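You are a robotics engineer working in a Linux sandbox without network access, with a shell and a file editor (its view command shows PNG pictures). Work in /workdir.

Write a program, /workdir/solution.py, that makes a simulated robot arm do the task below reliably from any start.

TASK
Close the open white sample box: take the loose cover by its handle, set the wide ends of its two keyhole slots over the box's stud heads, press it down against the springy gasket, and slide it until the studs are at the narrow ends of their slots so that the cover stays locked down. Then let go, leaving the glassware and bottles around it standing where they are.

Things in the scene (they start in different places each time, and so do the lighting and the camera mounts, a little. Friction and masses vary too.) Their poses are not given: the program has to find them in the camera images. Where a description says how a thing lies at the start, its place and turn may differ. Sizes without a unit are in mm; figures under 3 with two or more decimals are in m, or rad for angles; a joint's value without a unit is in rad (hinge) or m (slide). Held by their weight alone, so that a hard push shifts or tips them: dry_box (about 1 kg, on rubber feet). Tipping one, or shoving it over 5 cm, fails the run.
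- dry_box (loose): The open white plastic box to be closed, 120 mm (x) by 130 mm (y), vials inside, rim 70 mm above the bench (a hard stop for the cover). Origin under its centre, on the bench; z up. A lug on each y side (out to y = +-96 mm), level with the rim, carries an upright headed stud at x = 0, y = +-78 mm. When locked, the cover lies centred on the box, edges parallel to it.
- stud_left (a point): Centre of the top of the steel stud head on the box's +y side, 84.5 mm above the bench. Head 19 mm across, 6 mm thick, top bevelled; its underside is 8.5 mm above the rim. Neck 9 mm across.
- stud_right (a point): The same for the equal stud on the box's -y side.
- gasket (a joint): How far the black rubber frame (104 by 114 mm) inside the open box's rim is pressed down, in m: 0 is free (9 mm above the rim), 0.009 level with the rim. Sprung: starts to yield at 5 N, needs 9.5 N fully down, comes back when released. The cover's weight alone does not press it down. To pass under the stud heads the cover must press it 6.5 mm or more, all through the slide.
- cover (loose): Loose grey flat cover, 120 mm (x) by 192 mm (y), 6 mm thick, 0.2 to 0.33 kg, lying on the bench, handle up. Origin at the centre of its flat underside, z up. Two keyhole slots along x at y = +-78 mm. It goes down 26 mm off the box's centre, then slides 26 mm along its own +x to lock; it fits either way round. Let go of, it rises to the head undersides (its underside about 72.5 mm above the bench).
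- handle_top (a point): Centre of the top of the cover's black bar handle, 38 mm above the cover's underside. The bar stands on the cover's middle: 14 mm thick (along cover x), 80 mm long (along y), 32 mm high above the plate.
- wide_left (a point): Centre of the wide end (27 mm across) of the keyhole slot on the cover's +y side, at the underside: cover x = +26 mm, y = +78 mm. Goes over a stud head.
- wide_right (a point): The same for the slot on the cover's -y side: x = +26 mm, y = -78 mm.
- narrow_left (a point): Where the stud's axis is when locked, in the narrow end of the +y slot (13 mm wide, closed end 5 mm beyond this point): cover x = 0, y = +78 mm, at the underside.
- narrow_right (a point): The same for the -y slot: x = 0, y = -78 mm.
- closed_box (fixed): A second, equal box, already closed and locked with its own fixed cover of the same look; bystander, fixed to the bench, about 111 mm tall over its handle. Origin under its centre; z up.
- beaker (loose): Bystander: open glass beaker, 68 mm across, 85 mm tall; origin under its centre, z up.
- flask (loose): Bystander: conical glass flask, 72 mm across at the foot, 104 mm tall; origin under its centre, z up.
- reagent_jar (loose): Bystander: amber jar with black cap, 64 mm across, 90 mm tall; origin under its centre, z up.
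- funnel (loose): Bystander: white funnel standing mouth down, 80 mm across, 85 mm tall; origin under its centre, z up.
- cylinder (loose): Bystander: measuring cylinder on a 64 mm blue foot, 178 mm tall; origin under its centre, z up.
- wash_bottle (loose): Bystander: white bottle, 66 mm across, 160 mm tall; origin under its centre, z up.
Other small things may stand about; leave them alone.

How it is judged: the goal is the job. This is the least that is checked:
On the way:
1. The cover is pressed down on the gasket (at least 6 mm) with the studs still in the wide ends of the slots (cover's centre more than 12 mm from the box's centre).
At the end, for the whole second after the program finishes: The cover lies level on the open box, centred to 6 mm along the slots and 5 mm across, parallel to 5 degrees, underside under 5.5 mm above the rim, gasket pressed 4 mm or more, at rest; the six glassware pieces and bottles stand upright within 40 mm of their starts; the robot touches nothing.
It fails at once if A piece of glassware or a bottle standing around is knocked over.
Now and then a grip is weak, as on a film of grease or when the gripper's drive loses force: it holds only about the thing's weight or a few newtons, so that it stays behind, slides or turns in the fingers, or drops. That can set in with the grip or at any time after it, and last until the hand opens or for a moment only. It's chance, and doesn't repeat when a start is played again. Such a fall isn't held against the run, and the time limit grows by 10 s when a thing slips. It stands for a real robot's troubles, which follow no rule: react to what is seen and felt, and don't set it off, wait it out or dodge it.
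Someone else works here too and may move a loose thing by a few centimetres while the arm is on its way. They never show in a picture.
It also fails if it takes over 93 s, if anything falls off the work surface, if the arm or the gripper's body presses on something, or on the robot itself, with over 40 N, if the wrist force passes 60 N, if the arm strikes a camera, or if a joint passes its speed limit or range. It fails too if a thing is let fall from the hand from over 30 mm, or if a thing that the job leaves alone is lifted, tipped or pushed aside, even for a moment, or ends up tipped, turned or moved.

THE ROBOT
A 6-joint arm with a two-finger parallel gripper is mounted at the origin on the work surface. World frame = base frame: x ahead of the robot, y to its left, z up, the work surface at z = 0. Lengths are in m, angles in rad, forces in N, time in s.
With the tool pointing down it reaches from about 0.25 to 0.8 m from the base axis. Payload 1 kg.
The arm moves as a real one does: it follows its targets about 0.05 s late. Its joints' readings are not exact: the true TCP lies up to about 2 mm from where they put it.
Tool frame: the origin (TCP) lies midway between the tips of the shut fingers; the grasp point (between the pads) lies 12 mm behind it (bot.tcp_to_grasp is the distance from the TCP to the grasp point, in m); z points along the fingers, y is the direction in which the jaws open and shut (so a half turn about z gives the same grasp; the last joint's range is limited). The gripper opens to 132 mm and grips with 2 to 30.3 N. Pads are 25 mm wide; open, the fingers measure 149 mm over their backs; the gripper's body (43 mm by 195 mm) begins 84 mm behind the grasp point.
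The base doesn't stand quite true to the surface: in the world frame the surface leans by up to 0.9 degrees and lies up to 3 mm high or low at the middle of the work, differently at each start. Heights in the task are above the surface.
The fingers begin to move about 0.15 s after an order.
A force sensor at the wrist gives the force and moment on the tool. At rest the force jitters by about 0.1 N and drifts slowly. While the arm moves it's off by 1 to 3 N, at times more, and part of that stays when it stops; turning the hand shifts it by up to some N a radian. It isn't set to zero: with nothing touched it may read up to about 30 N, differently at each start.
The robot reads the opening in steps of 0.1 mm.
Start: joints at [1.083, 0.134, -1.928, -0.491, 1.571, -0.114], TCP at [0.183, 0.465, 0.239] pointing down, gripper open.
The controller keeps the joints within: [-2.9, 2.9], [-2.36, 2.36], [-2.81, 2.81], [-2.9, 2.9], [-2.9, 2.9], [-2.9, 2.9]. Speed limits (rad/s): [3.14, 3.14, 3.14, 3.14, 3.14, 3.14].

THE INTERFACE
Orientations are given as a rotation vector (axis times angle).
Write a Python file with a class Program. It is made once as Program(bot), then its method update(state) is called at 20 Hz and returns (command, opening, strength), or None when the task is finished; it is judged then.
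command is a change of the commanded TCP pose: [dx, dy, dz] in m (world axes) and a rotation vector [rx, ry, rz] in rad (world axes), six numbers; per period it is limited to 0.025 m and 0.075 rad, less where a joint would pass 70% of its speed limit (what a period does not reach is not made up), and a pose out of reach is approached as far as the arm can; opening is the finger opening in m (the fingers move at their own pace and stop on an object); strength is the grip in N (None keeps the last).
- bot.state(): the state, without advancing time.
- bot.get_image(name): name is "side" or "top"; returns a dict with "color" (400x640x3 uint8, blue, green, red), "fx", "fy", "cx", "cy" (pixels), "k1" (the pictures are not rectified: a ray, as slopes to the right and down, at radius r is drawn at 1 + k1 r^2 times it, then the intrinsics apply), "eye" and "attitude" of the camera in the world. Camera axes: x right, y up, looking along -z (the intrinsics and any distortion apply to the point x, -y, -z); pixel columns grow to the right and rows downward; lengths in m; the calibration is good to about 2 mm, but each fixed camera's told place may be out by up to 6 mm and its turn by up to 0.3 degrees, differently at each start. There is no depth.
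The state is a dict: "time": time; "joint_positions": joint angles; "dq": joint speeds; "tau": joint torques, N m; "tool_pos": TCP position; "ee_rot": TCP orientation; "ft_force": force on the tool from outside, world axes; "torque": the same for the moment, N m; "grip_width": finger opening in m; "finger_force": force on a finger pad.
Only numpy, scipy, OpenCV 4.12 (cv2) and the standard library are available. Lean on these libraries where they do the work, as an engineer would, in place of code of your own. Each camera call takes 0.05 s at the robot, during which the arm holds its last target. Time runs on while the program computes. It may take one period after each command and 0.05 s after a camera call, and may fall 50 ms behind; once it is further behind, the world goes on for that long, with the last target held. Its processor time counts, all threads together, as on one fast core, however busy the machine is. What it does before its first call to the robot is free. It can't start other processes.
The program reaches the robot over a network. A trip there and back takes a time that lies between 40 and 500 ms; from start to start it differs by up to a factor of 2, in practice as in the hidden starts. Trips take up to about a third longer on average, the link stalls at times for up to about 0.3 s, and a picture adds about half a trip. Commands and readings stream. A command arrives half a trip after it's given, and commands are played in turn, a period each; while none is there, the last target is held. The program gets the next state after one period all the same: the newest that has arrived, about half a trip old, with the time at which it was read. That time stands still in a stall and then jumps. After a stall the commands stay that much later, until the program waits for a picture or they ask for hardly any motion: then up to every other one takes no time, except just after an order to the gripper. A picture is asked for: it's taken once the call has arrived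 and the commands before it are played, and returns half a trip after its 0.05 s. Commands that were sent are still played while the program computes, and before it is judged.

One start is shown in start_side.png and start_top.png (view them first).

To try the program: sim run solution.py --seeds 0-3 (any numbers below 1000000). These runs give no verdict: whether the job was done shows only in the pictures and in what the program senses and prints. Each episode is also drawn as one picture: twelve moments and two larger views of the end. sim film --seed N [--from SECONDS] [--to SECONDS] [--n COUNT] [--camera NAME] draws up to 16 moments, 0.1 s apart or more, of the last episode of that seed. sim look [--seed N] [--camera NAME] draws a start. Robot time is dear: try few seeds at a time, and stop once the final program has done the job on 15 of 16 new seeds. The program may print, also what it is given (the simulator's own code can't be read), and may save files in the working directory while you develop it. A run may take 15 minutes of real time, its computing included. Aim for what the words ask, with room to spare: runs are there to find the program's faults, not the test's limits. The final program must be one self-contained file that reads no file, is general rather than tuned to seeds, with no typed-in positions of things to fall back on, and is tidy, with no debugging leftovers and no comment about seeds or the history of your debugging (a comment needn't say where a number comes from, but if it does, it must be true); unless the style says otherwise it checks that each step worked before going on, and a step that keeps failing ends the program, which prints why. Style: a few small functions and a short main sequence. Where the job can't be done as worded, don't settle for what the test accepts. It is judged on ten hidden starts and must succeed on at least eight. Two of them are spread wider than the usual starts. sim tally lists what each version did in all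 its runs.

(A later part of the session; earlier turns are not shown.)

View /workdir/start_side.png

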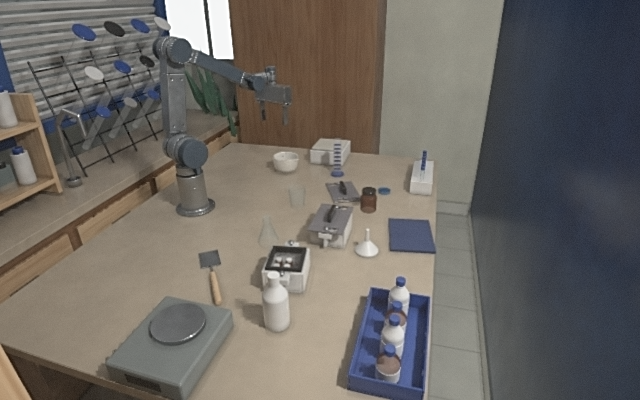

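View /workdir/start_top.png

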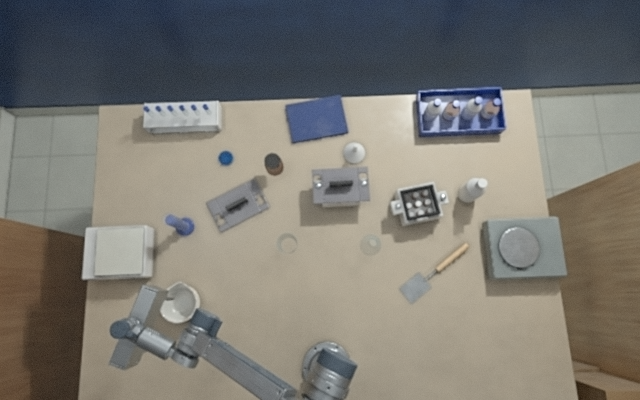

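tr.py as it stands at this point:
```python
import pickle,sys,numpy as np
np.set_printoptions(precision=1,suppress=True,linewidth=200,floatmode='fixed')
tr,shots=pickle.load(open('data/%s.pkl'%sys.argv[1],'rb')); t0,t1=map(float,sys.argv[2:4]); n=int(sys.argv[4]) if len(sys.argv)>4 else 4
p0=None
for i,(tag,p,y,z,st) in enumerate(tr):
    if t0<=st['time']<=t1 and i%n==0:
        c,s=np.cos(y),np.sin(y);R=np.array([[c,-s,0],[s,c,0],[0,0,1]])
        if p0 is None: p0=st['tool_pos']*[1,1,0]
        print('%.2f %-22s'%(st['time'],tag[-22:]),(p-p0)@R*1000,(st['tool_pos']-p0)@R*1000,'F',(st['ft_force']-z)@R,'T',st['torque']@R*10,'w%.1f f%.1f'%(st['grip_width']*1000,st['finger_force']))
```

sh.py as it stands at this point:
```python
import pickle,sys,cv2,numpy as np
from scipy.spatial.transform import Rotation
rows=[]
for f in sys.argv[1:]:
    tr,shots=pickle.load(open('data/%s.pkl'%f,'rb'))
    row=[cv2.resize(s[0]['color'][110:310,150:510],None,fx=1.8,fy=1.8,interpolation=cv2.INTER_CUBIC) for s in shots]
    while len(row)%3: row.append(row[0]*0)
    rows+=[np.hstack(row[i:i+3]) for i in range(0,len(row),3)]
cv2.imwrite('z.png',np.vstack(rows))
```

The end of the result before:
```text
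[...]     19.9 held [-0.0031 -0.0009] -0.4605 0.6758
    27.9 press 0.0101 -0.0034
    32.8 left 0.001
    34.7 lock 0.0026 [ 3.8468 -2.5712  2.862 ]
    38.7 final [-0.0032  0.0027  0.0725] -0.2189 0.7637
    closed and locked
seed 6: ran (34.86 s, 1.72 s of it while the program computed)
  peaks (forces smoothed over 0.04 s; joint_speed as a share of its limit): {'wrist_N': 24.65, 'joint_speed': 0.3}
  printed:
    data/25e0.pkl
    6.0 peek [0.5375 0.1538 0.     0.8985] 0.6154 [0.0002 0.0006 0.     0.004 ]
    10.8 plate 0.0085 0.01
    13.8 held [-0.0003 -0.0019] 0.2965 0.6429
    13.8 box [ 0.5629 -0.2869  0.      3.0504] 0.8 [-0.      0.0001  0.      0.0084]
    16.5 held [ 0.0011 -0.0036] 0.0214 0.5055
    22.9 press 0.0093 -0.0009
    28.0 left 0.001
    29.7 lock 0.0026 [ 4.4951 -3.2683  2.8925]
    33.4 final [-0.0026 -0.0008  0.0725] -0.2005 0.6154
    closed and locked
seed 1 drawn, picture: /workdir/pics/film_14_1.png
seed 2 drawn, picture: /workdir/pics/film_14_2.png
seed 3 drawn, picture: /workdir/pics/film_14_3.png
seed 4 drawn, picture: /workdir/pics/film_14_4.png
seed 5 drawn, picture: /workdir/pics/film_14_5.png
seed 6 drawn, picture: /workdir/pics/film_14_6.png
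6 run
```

View /workdir/pics/film_14_2.png

```bash
cd /workdir; python3 tr.py 46f0 25.8 36.5 5; echo;  python3 tr.py 35f4 27.8 37.5 5; echo; python3 tr.py b1dd 29 38 5; python3 sh.py ad46 35f4
```

View /workdir/z.png

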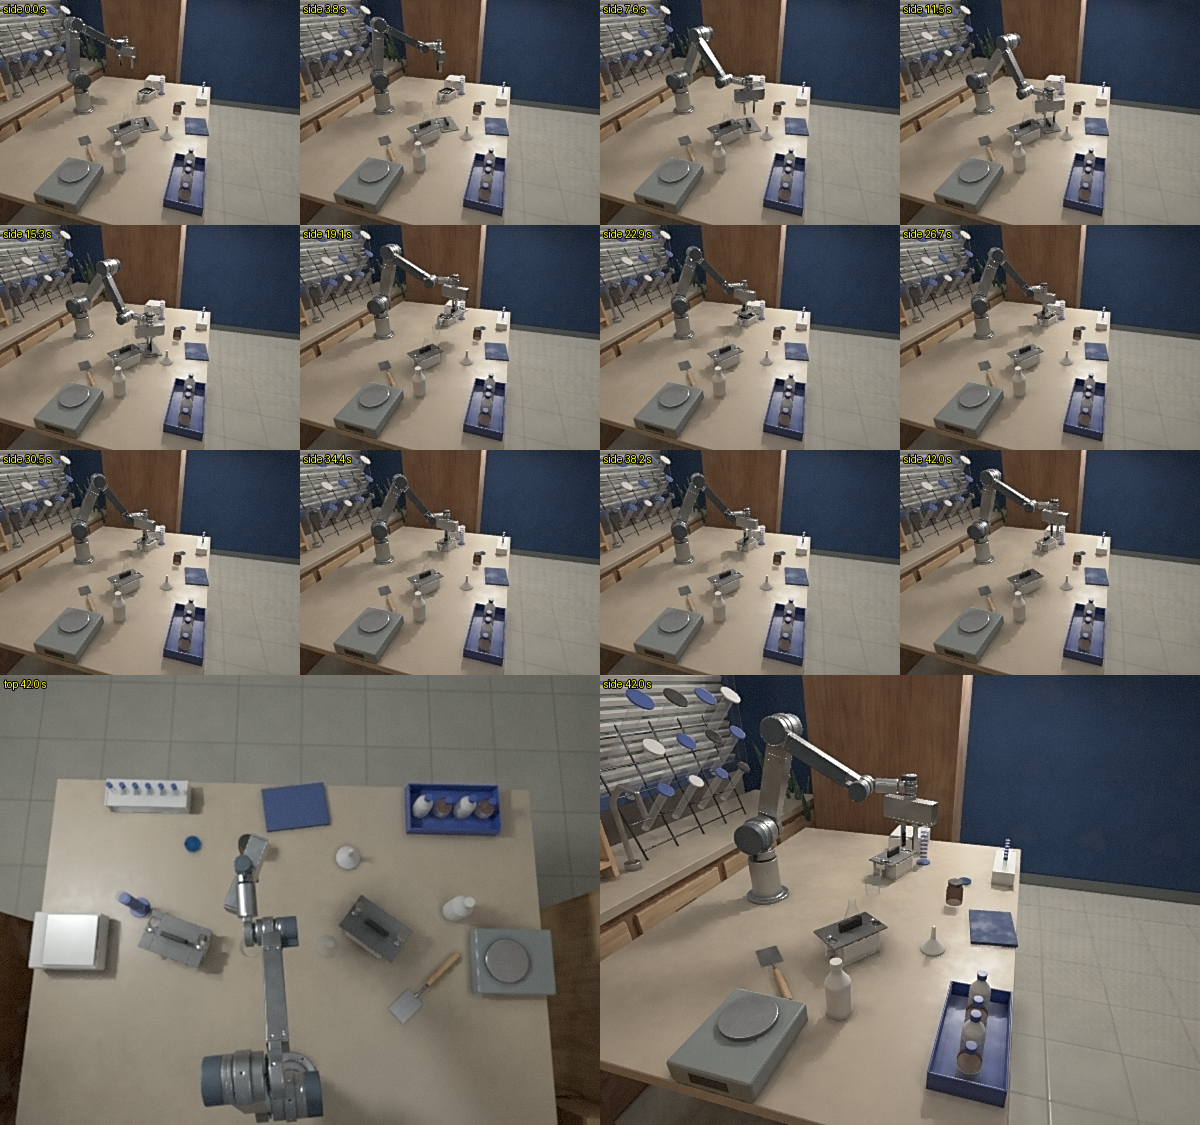

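```text
25.84 lock/press/feel_down   [-0.3 -0.6 76.8] [ 0.0  0.0 81.3] F [0.3 0.3 7.9] T [-1.3  4.4 -0.7] w13.9 f30.0
26.07 lock/press/feel_down   [-0.3 -0.6 76.3] [ 0.0 -0.0 81.0] F [0.5 0.7 8.0] T [-1.0  4.3 -0.8] w13.9 f30.0
26.32 lock/press/feel_down   [-0.3 -0.6 74.7] [ 0.0  0.0 79.0] F [-1.3 -1.4 12.1] T [-5.0  8.0 -0.6] w13.9 f30.0
26.52 lock/press/hold        [-0.3 -0.6 77.5] [ 0.1  0.1 79.0] F [-4.7 -5.4 16.2] T [-12.4  14.7  -0.3] w13.9 f30.0
26.73 lock/press/hold        [-0.3 -0.6 77.5] [ 0.3  0.3 79.0] F [-4.9 -5.0 17.9] T [-12.3  15.2  -0.4] w13.9 f30.0
27.11 lock/slide             [-0.7 -0.6 77.6] [ 0.9  0.9 78.9] F [-5.6 -5.9 22.8] T [-14.5  17.6  -0.2] w13.9 f30.1
27.35 lock/slide             [-2.7 -0.7 77.9] [ 0.8  0.9 78.9] F [-4.0 -4.0 23.0] T [-11.2  14.5  -0.2] w13.9 f30.1
27.59 lock/slide             [-4.7 -0.7 78.3] [ 0.8  0.9 78.9] F [-4.0 -4.0 23.0] T [-11.3  14.6  -0.2] w13.9 f30.1
27.83 lock/slide             [-6.7 -0.8 78.7] [ 0.8  0.9 78.9] F [-2.4 -5.5 23.0] T [-13.8  11.5  -0.1] w13.9 f30.1
28.07 lock/slide             [-8.7 -0.9 78.9] [ 0.6  0.7 79.0] F [ 5.7  1.2 15.3] T [-1.2 -3.6  0.1] w13.9 f30.1
28.26 lock/slide             [-10.7  -0.9  78.9] [-0.7  0.4 79.0] F [ 5.9  1.0 14.7] T [-1.2 -3.9 -1.0] w13.9 f30.1
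28.48 lock/slide             [-12.7  -0.9  79.0] [-2.5  0.1 79.1] F [ 6.1  0.9 14.4] T [-1.3 -4.2 -1.1] w13.9 f30.1
28.68 lock/slide             [-14.7  -0.9  79.0] [-4.3 -0.1 79.1] F [ 6.0  0.5 14.0] T [-1.5 -4.3 -0.9] w13.9 f30.0
29.05 lock/slide             [-16.7  -0.9  79.1] [-7.1 -0.3 79.1] F [ 6.0  0.3 14.0] T [-2.2 -4.4 -0.8] w13.9 f30.0
29.31 lock/slide             [-18.7  -0.9  79.1] [-9.1 -0.4 79.1] F [ 6.2 -0.1 13.9] T [-2.3 -4.4 -0.8] w13.9 f30.0
29.58 lock/slide             [-20.7  -0.9  79.1] [-11.3  -0.4  79.2] F [ 5.9 -0.2 13.7] T [-2.4 -4.4 -0.9] w13.9 f30.0
29.85 lock/slide             [-22.7  -0.9  79.2] [-13.5  -0.2  79.2] F [ 6.3  1.3 13.2] T [-0.4 -4.8 -0.6] w13.9 f30.0
30.06 lock/slide             [-24.7  -0.9  79.2] [-15.3  -0.1  79.2] F [ 6.3  1.3 13.1] T [-0.1 -4.6 -1.0] w13.9 f30.0
30.32 lock/slide             [-26.7  -0.9  79.2] [-17.5  -0.1  79.2] F [ 6.1  1.5 12.9] T [-0.1 -4.6 -1.0] w13.9 f30.0
30.55 lock/slide             [-28.4  -0.9  79.2] [-19.3  -0.1  79.2] F [ 6.0  1.4 13.1] T [ 0.0 -4.6 -1.0] w13.9 f30.0
30.85 lock/slide             [-29.7  -0.9  79.2] [-21.7  -0.1  79.3] F [ 6.0  1.5 13.2] T [-0.1 -4.6 -0.9] w13.9 f30.0
31.09 lock/slide             [-30.5  -0.9  79.2] [-23.6  -0.1  79.3] F [ 6.1  1.3 13.2] T [-0.3 -4.6 -0.9] w13.9 f30.0
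31.31 lock/slide             [-31.0  -0.9  79.2] [-25.1  -0.0  79.3] F [ 6.0  1.0 13.4] T [-0.5 -4.5 -0.9] w13.9 f30.0
31.60 lock/held_down         [-25.7  -0.9  79.4] [-26.3  -0.1  79.4] F [ 7.9  1.9 12.2] T [ 0.8 -7.9  0.2] w13.9 f30.0
31.80 lock/held_down         [-25.7  -0.9  80.2] [-26.7  -0.1  79.4] F [ 8.2  1.8 11.9] T [ 0.7 -8.6  0.9] w13.9 f30.0
32.11 lock/held_down         [-25.7  -0.9  81.1] [-27.1  -0.2  79.4] F [ 8.3  1.7 11.9] T [ 0.9 -8.8  0.5] w13.9 f30.0
32.30 lock/held_down         [-25.7  -0.9  82.0] [-27.2  -0.2  79.3] F [ 3.7 -1.5 10.0] T [-4.2 -0.8 -0.6] w13.9 f30.0
32.45 lock/held_down         [-25.7  -0.9  82.9] [-27.2  -0.2  79.3] F [ 4.5 -0.4 10.2] T [-2.0 -2.7 -0.7] w13.9 f30.0
32.86 lock/held_down         [-25.7  -0.9  83.7] [-27.2  -0.2  79.4] F [5.5 1.2 8.2] T [ 1.6 -5.6 -0.7] w13.9 f30.0
33.08 lock/held_down         [-25.7  -0.9  84.6] [-27.2  -0.2  79.4] F [6.3 1.8 8.0] T [ 3.0 -6.8 -0.8] w13.9 f30.0
33.31 lock/held_down         [-25.7  -0.9  85.5] [-27.2  -0.2  79.5] F [6.6 2.1 7.9] T [ 4.2 -7.9 -0.7] w13.9 f30.0
33.59 lock/held_down         [-25.7  -0.9  86.4] [-27.2  -0.2  80.2] F [6.7 2.4 7.5] T [ 4.7 -8.5 -0.7] w13.9 f30.0
33.84 lock/held_down         [-25.7  -0.9  87.2] [-27.4  -0.3  80.8] F [5.9 3.2 7.2] T [ 6.4 -6.7 -0.4] w13.9 f30.0
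34.02 lock/held_down         [-25.7  -0.9  88.1] [-27.4  -0.3  81.3] F [5.7 3.3 7.1] T [ 6.7 -6.4 -0.5] w13.9 f30.0
34.33 lock/held_down         [-25.7  -0.9  89.0] [-27.8  -0.6  81.8] F [5.0 3.4 5.5] T [ 7.9 -5.8 -0.9] w13.9 f30.0
34.60 lock/held_down         [-25.7  -0.9  89.9] [-28.2  -1.0  81.8] F [4.1 3.1 3.4] T [ 8.5 -5.3 -1.1] w13.9 f30.0
34.83 /held_down/move_z/move [-25.7  -0.9  88.5] [-29.4  -1.9  81.9] F [ 1.4  1.6 -4.1] T [ 6.3 -2.6 -1.4] w13.9 f30.0
35.05 lock/release/wait      [-25.7  -0.9  88.5] [-30.1  -2.7  83.1] F [ -0.4  -0.2 -10.4] T [-1.2  3.3 -1.1] w13.9 f30.0
35.30 lock/release/wait      [-25.7  -0.9  88.5] [-27.1  -1.6  88.1] F [ 0.1 -0.2 -9.9] T [-0.8  2.5 -1.1] w13.9 f30.0
35.55 lock/release/wait      [-25.7  -0.9  88.5] [-26.1  -1.1  89.7] F [ -0.4  -0.3 -10.2] T [-1.4  3.2 -1.2] w13.9 f30.0
35.84 lock/release/wait      [-25.7  -0.9  88.5] [-22.8   2.6  94.3] F [-0.1  0.0  3.3] T [-0.9  2.9 -1.1] w35.4 f0.0
36.08 t_box/rise/move_z/move [-25.7  -0.9 116.6] [-22.7   2.6  94.3] F [-0.1 -0.2  2.8] T [-1.0  3.0 -1.0] w40.0 f0.0
36.33 t_box/rise/move_z/move [-25.7  -0.9 176.0] [-22.7   2.6  94.3] F [-0.2  0.0  2.7] T [-1.0  2.9 -1.1] w40.0 f0.0

27.83 lock/press/feel_down   [ 0.6  0.1 73.5] [ 0.0  0.0 78.0] F [1.7 0.3 8.1] T [-3.7 -1.2  1.1] w13.9 f30.0
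28.08 lock/press/feel_down   [ 0.6  0.1 71.5] [-0.1  0.1 76.0] F [ 3.6  3.3 10.2] T [ 1.4 -4.4  1.3] w13.9 f30.0
28.33 lock/press/move_z/move [ 0.6  0.1 73.9] [-0.3  0.4 75.3] F [ 8.1  1.2 16.5] T [ -2.4 -11.3   1.6] w13.9 f30.0
28.57 lock/press/hold        [ 0.6  0.1 73.9] [-1.5  0.6 75.0] F [ 9.9 -1.3 24.6] T [ -6.4 -14.9   0.7] w13.9 f30.0
28.82 lock/press/hold        [ 0.6  0.1 73.9] [-1.5  0.6 75.0] F [ 4.9  0.1 21.7] T [-2.9 -4.4  1.0] w13.9 f30.1
29.06 lock/slide             [ 2.6  0.1 74.2] [-1.5  0.6 75.0] F [ 4.9  0.1 21.8] T [-2.9 -4.4  1.0] w13.9 f30.1
29.34 lock/slide             [ 4.6  0.1 74.6] [-1.5  0.6 75.0] F [ 3.7  0.5 20.1] T [-2.5 -2.6  1.0] w13.9 f30.1
29.59 lock/slide             [ 6.6  0.1 74.6] [-0.6  0.3 75.2] F [-5.6  1.0 11.6] T [-0.8 14.3 -0.4] w13.9 f30.1
29.82 lock/slide             [ 8.6  0.1 74.5] [ 1.4 -0.1 75.2] F [-5.8 -0.1 10.8] T [-2.2 14.6 -0.3] w13.9 f30.0
30.02 lock/slide             [10.6  0.1 74.5] [ 3.0 -0.2 75.2] F [-5.7 -0.0 10.9] T [-2.4 14.8 -0.2] w13.9 f30.1
30.29 lock/slide             [12.6  0.1 74.4] [ 5.1 -0.3 75.2] F [-5.5 -0.0 10.5] T [-2.5 15.2 -0.1] w13.9 f30.1
30.53 lock/slide             [14.6  0.1 74.3] [ 7.0 -0.3 75.1] F [-5.7 -0.0 10.5] T [-2.5 15.3 -0.1] w13.9 f30.1
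30.84 lock/slide             [16.6  0.1 74.2] [ 9.4 -0.2 75.1] F [-5.9 -0.3 10.9] T [-2.5 15.6  0.1] w13.9 f30.1
31.09 lock/slide             [18.6  0.1 74.1] [11.3 -0.2 75.0] F [-6.0 -0.3 10.8] T [-2.6 15.8  0.0] w13.9 f30.1
31.32 lock/slide             [20.6  0.1 74.0] [13.2 -0.2 75.0] F [-6.0 -0.1 10.8] T [-2.5 16.2 -0.1] w13.9 f30.1
31.58 lock/slide             [22.6  0.1 73.9] [15.2 -0.2 75.0] F [-6.1 -0.3 11.0] T [-2.6 16.3 -0.0] w13.9 f30.1
31.83 lock/slide             [24.6  0.1 73.9] [17.1 -0.2 74.9] F [-6.2 -0.3 10.7] T [-2.6 16.5 -0.1] w13.9 f30.1
32.05 lock/slide             [26.5  0.1 73.8] [18.8 -0.2 74.9] F [-6.3 -0.4 10.9] T [-2.7 16.5 -0.1] w13.9 f30.1
32.34 lock/slide             [27.9  0.1 73.7] [21.1 -0.2 74.9] F [-6.2 -0.2 10.9] T [-2.6 16.6 -0.1] w13.9 f30.1
32.50 lock/slide             [29.0  0.1 73.6] [22.2 -0.2 74.9] F [-6.2 -0.1 11.0] T [-2.6 16.7 -0.1] w13.9 f30.1
32.83 lock/slide             [29.7  0.1 73.6] [24.1 -0.1 74.8] F [-6.2 -0.3 11.4] T [-2.7 16.8 -0.1] w13.9 f30.1
33.09 lock/slide             [30.2  0.1 73.5] [25.1 -0.1 74.8] F [-6.4 -0.3 11.6] T [-2.6 16.9 -0.1] w13.9 f30.1
33.27 lock/slide             [30.7  0.1 73.5] [25.6 -0.1 74.8] F [-6.5 -0.2 11.5] T [-2.4 16.8 -0.1] w13.9 f30.1
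33.58 lock/held_down         [25.6  0.1 73.6] [26.1 -0.1 74.8] F [-7.7 -0.1 10.5] T [-2.3 19.0  0.2] w13.9 f30.1
33.84 lock/held_down         [25.6  0.1 74.5] [26.3 -0.1 74.8] F [-9.0 -0.0  9.7] T [-1.9 20.9  1.0] w13.9 f30.1
34.07 lock/held_down         [25.6  0.1 75.4] [25.8  0.0 74.7] F [ 8.1 -2.5 20.0] T [-6.5 -8.8  0.9] w13.9 f30.2
34.30 lock/held_down         [25.6  0.1 76.3] [25.8  0.0 74.7] F [ 7.0 -2.3 21.2] T [-5.9 -6.8  0.9] w13.9 f30.2
34.57 lock/held_down         [25.6  0.1 77.1] [25.8  0.0 74.7] F [ 7.3 -2.4 22.6] T [-5.8 -6.9  0.9] w13.9 f30.3
34.78 lock/held_down         [25.6  0.1 78.0] [25.9  0.0 74.8] F [ 1.3 -1.4 14.4] T [-3.6  4.5  0.8] w13.9 f30.3
35.08 lock/held_down         [25.6  0.1 78.9] [25.9 -0.0 75.2] F [-3.6 -1.0  8.8] T [-2.8 12.2  0.5] w13.9 f30.1
35.30 lock/held_down         [25.6  0.1 79.8] [25.9 -0.0 75.9] F [-3.8 -0.9  8.6] T [-2.6 12.6  0.5] w13.9 f30.1
35.56 lock/held_down         [25.6  0.1 80.6] [25.9 -0.0 76.8] F [-4.1 -0.8  8.3] T [-2.5 13.0  0.5] w13.9 f30.1
35.83 lock/held_down         [25.6  0.1 81.5] [26.3 -0.1 77.3] F [-6.2  0.9  3.3] T [ 0.4 16.7  0.6] w13.9 f30.1
36.06 lock/release/wait      [25.6  0.1 80.0] [27.0 -0.2 77.3] F [-5.0  1.0  1.2] T [ 0.9 14.8  0.4] w13.9 f30.1
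36.29 lock/release/wait      [25.6  0.1 80.0] [28.4 -0.5 77.4] F [-2.0 -0.0 -5.1] T [-0.4  9.9  0.2] w13.9 f30.1
36.58 lock/release/wait      [25.6  0.1 80.0] [28.1 -0.4 78.4] F [-0.7 -1.3 -6.3] T [-4.0  4.8  0.5] w13.9 f30.0
36.73 lock/release/wait      [25.6  0.1 80.0] [26.7  0.6 79.7] F [ 0.1 -0.3  3.2] T [0.1 0.6 0.3] w23.6 f0.0
36.95 t_box/rise/move_z/move [ 25.6   0.1 106.8] [24.6  1.1 81.6] F [ 0.1 -0.1  2.6] T [0.0 0.4 0.3] w39.9 f0.0
37.34 t_box/rise/move_z/move [ 25.6   0.1 166.0] [24.5  1.0 81.6] F [ 0.2 -0.1  2.6] T [0.0 0.4 0.3] w40.0 f0.0

29.07 lock/press/feel_down   [-0.3 -0.6 77.4] [ 0.0  0.0 81.9] F [-0.9 -1.3  8.8] T [ 2.4  1.3 -0.5] w13.9 f30.0
29.34 lock/press/move_z/move [-0.3 -0.6 78.7] [ 0.0 -0.0 80.6] F [-4.0 -8.7 19.2] T [-10.5   9.5  -0.5] w13.9 f30.0
29.56 lock/press/hold        [-0.3 -0.6 79.1] [ 0.3  0.5 80.5] F [-5.3 -9.4 24.0] T [-13.4  12.6  -0.6] w13.9 f30.0
29.77 lock/press/hold        [-0.3 -0.6 79.1] [ 0.8  1.3 80.5] F [ -7.2 -11.3  31.5] T [-19.2  17.3  -0.9] w13.9 f30.0
30.06 lock/slide             [ 1.3 -0.8 79.6] [ 0.7  1.2 80.5] F [-3.4 -5.7 27.2] T [-8.1  9.9 -0.8] w13.9 f30.0
30.34 lock/slide             [ 3.3 -0.9 80.1] [ 0.7  1.2 80.5] F [-3.3 -5.7 27.5] T [-8.1  9.9 -0.7] w13.9 f30.0
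30.59 lock/slide             [ 5.3 -1.0 80.7] [ 0.7  1.2 80.5] F [-3.9 -4.9 28.3] T [-6.8 10.5 -1.2] w13.9 f30.0
30.63 lock/slide             [ 7.3 -1.1 81.3] [ 0.8  1.2 80.5] F [-4.9 -4.5 29.0] T [-6.0 11.6 -1.3] w13.9 f30.0
30.94 lock/slide             [ 9.3 -1.3 82.0] [ 0.8  1.2 80.5] F [-11.5  -5.8  31.6] T [-8.3 21.2 -2.8] w13.9 f30.0
31.32 lock/slide             [11.3 -1.3 82.4] [ 1.9  1.1 80.6] F [-7.7  2.2 17.0] T [ 7.5 13.4 -1.0] w13.9 f30.0
31.57 lock/slide             [13.3 -1.3 82.4] [ 3.7  0.2 80.6] F [-6.6  2.6 12.4] T [ 9.2 10.6  0.6] w13.9 f30.0
31.77 lock/slide             [15.3 -1.3 82.4] [ 5.2 -0.4 80.7] F [-5.4  2.3 10.4] T [8.5 8.6 0.8] w13.9 f30.0
32.04 lock/slide             [17.3 -1.3 82.2] [ 7.7 -1.4 81.0] F [-3.9  0.7  8.9] T [5.9 5.2 0.8] w13.9 f30.0
32.35 lock/slide             [19.3 -1.3 82.1] [ 9.6 -1.7 81.2] F [-5.7 -0.1  8.8] T [4.0 8.7 1.7] w13.9 f30.1
32.52 lock/slide             [21.3 -1.3 81.9] [10.8 -1.8 81.0] F [-5.9 -0.6  8.8] T [3.5 9.0 1.7] w13.9 f30.1
32.72 lock/slide             [23.3 -1.3 81.8] [12.4 -1.8 80.9] F [-6.0 -0.9  9.1] T [2.9 9.0 1.5] w13.9 f30.1
33.08 lock/slide             [25.3 -1.3 81.6] [15.5 -1.7 80.8] F [-5.9 -1.3  9.7] T [2.7 9.0 1.2] w13.9 f30.0
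33.21 lock/slide             [27.3 -1.3 81.5] [16.5 -1.7 80.8] F [-5.8 -1.2  9.5] T [2.7 9.0 1.1] w13.9 f30.0
33.59 lock/slide             [28.9 -1.3 81.4] [19.7 -1.5 80.7] F [-6.1 -0.9 10.0] T [3.0 9.2 0.9] w13.9 f30.0
33.85 lock/slide             [29.9 -1.3 81.3] [21.8 -1.4 80.7] F [-6.2 -0.9 10.5] T [3.1 9.3 0.8] w13.9 f30.0
33.94 lock/slide             [30.7 -1.3 81.2] [22.5 -1.3 80.7] F [-5.7 -1.1 10.4] T [3.2 9.4 0.8] w13.9 f30.0
34.33 lock/slide/move        [28.1 -1.2 81.1] [25.3 -1.2 80.7] F [-6.1 -0.7 11.2] T [3.3 9.9 0.6] w13.9 f30.0
34.48 lock/held_down         [25.1 -1.3 81.7] [25.8 -1.2 80.6] F [-8.7 -1.7 13.3] T [ 1.5 14.7  0.1] w13.9 f30.0
34.82 lock/held_down         [25.1 -1.3 82.5] [26.3 -1.0 80.6] F [-13.2  -4.4  17.8] T [-3.8 22.8 -2.3] w13.9 f30.1
35.08 lock/held_down         [25.1 -1.3 83.4] [26.1 -1.0 80.5] F [-5.7 -3.7 18.0] T [-1.9  9.6  0.8] w13.9 f30.0
35.26 lock/held_down         [25.1 -1.3 84.3] [26.0 -1.0 80.5] F [-4.7 -2.2 14.6] T [0.6 7.9 0.7] w13.9 f30.0
35.58 lock/held_down         [25.1 -1.3 85.2] [26.0 -1.1 80.7] F [-1.7  2.4  8.3] T [8.8 2.1 0.2] w13.9 f30.0
35.76 lock/held_down         [25.1 -1.3 86.0] [26.0 -1.1 81.3] F [-0.9  3.0  7.8] T [10.1  1.0  0.3] w13.9 f30.0
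36.08 lock/held_down         [25.1 -1.3 86.9] [26.0 -1.1 82.4] F [-0.0  4.4  7.4] T [12.3 -0.9  0.2] w13.9 f30.0
36.35 /held_down/move_z/move [25.1 -1.3 86.0] [25.8 -1.9 83.1] F [1.6 5.9 2.2] T [16.2 -4.3 -0.0] w13.9 f30.0
36.52 lock/release/wait      [25.1 -1.3 85.8] [25.6 -2.3 83.1] F [1.7 5.0 0.5] T [14.4 -4.7 -0.2] w13.9 f30.0
36.82 lock/release/wait      [25.1 -1.3 85.8] [25.1 -3.9 83.5] F [ 0.5  1.7 -6.8] T [ 6.4 -1.7 -0.1] w13.9 f30.0
37.08 lock/release/wait      [25.1 -1.3 85.8] [24.4 -3.6 83.9] F [ 0.4  0.2 -9.5] T [ 0.7  0.7 -0.5] w13.9 f30.0
37.27 lock/release/wait      [25.1 -1.3 85.8] [25.2 -1.3 86.7] F [-0.1  0.2  2.3] T [ 0.3  1.8 -0.4] w32.1 f0.0
37.58 t_box/rise/move_z/move [ 25.1  -1.3 102.6] [25.5 -0.5 87.5] F [0.1 0.1 2.8] T [ 0.4  1.8 -0.3] w40.0 f0.0
37.84 t_box/rise/move_z/move [ 25.1  -1.3 156.3] [25.6 -0.4 87.6] F [-0.0 -0.1  2.6] T [ 0.4  1.8 -0.4] w40.0 f0.0
```

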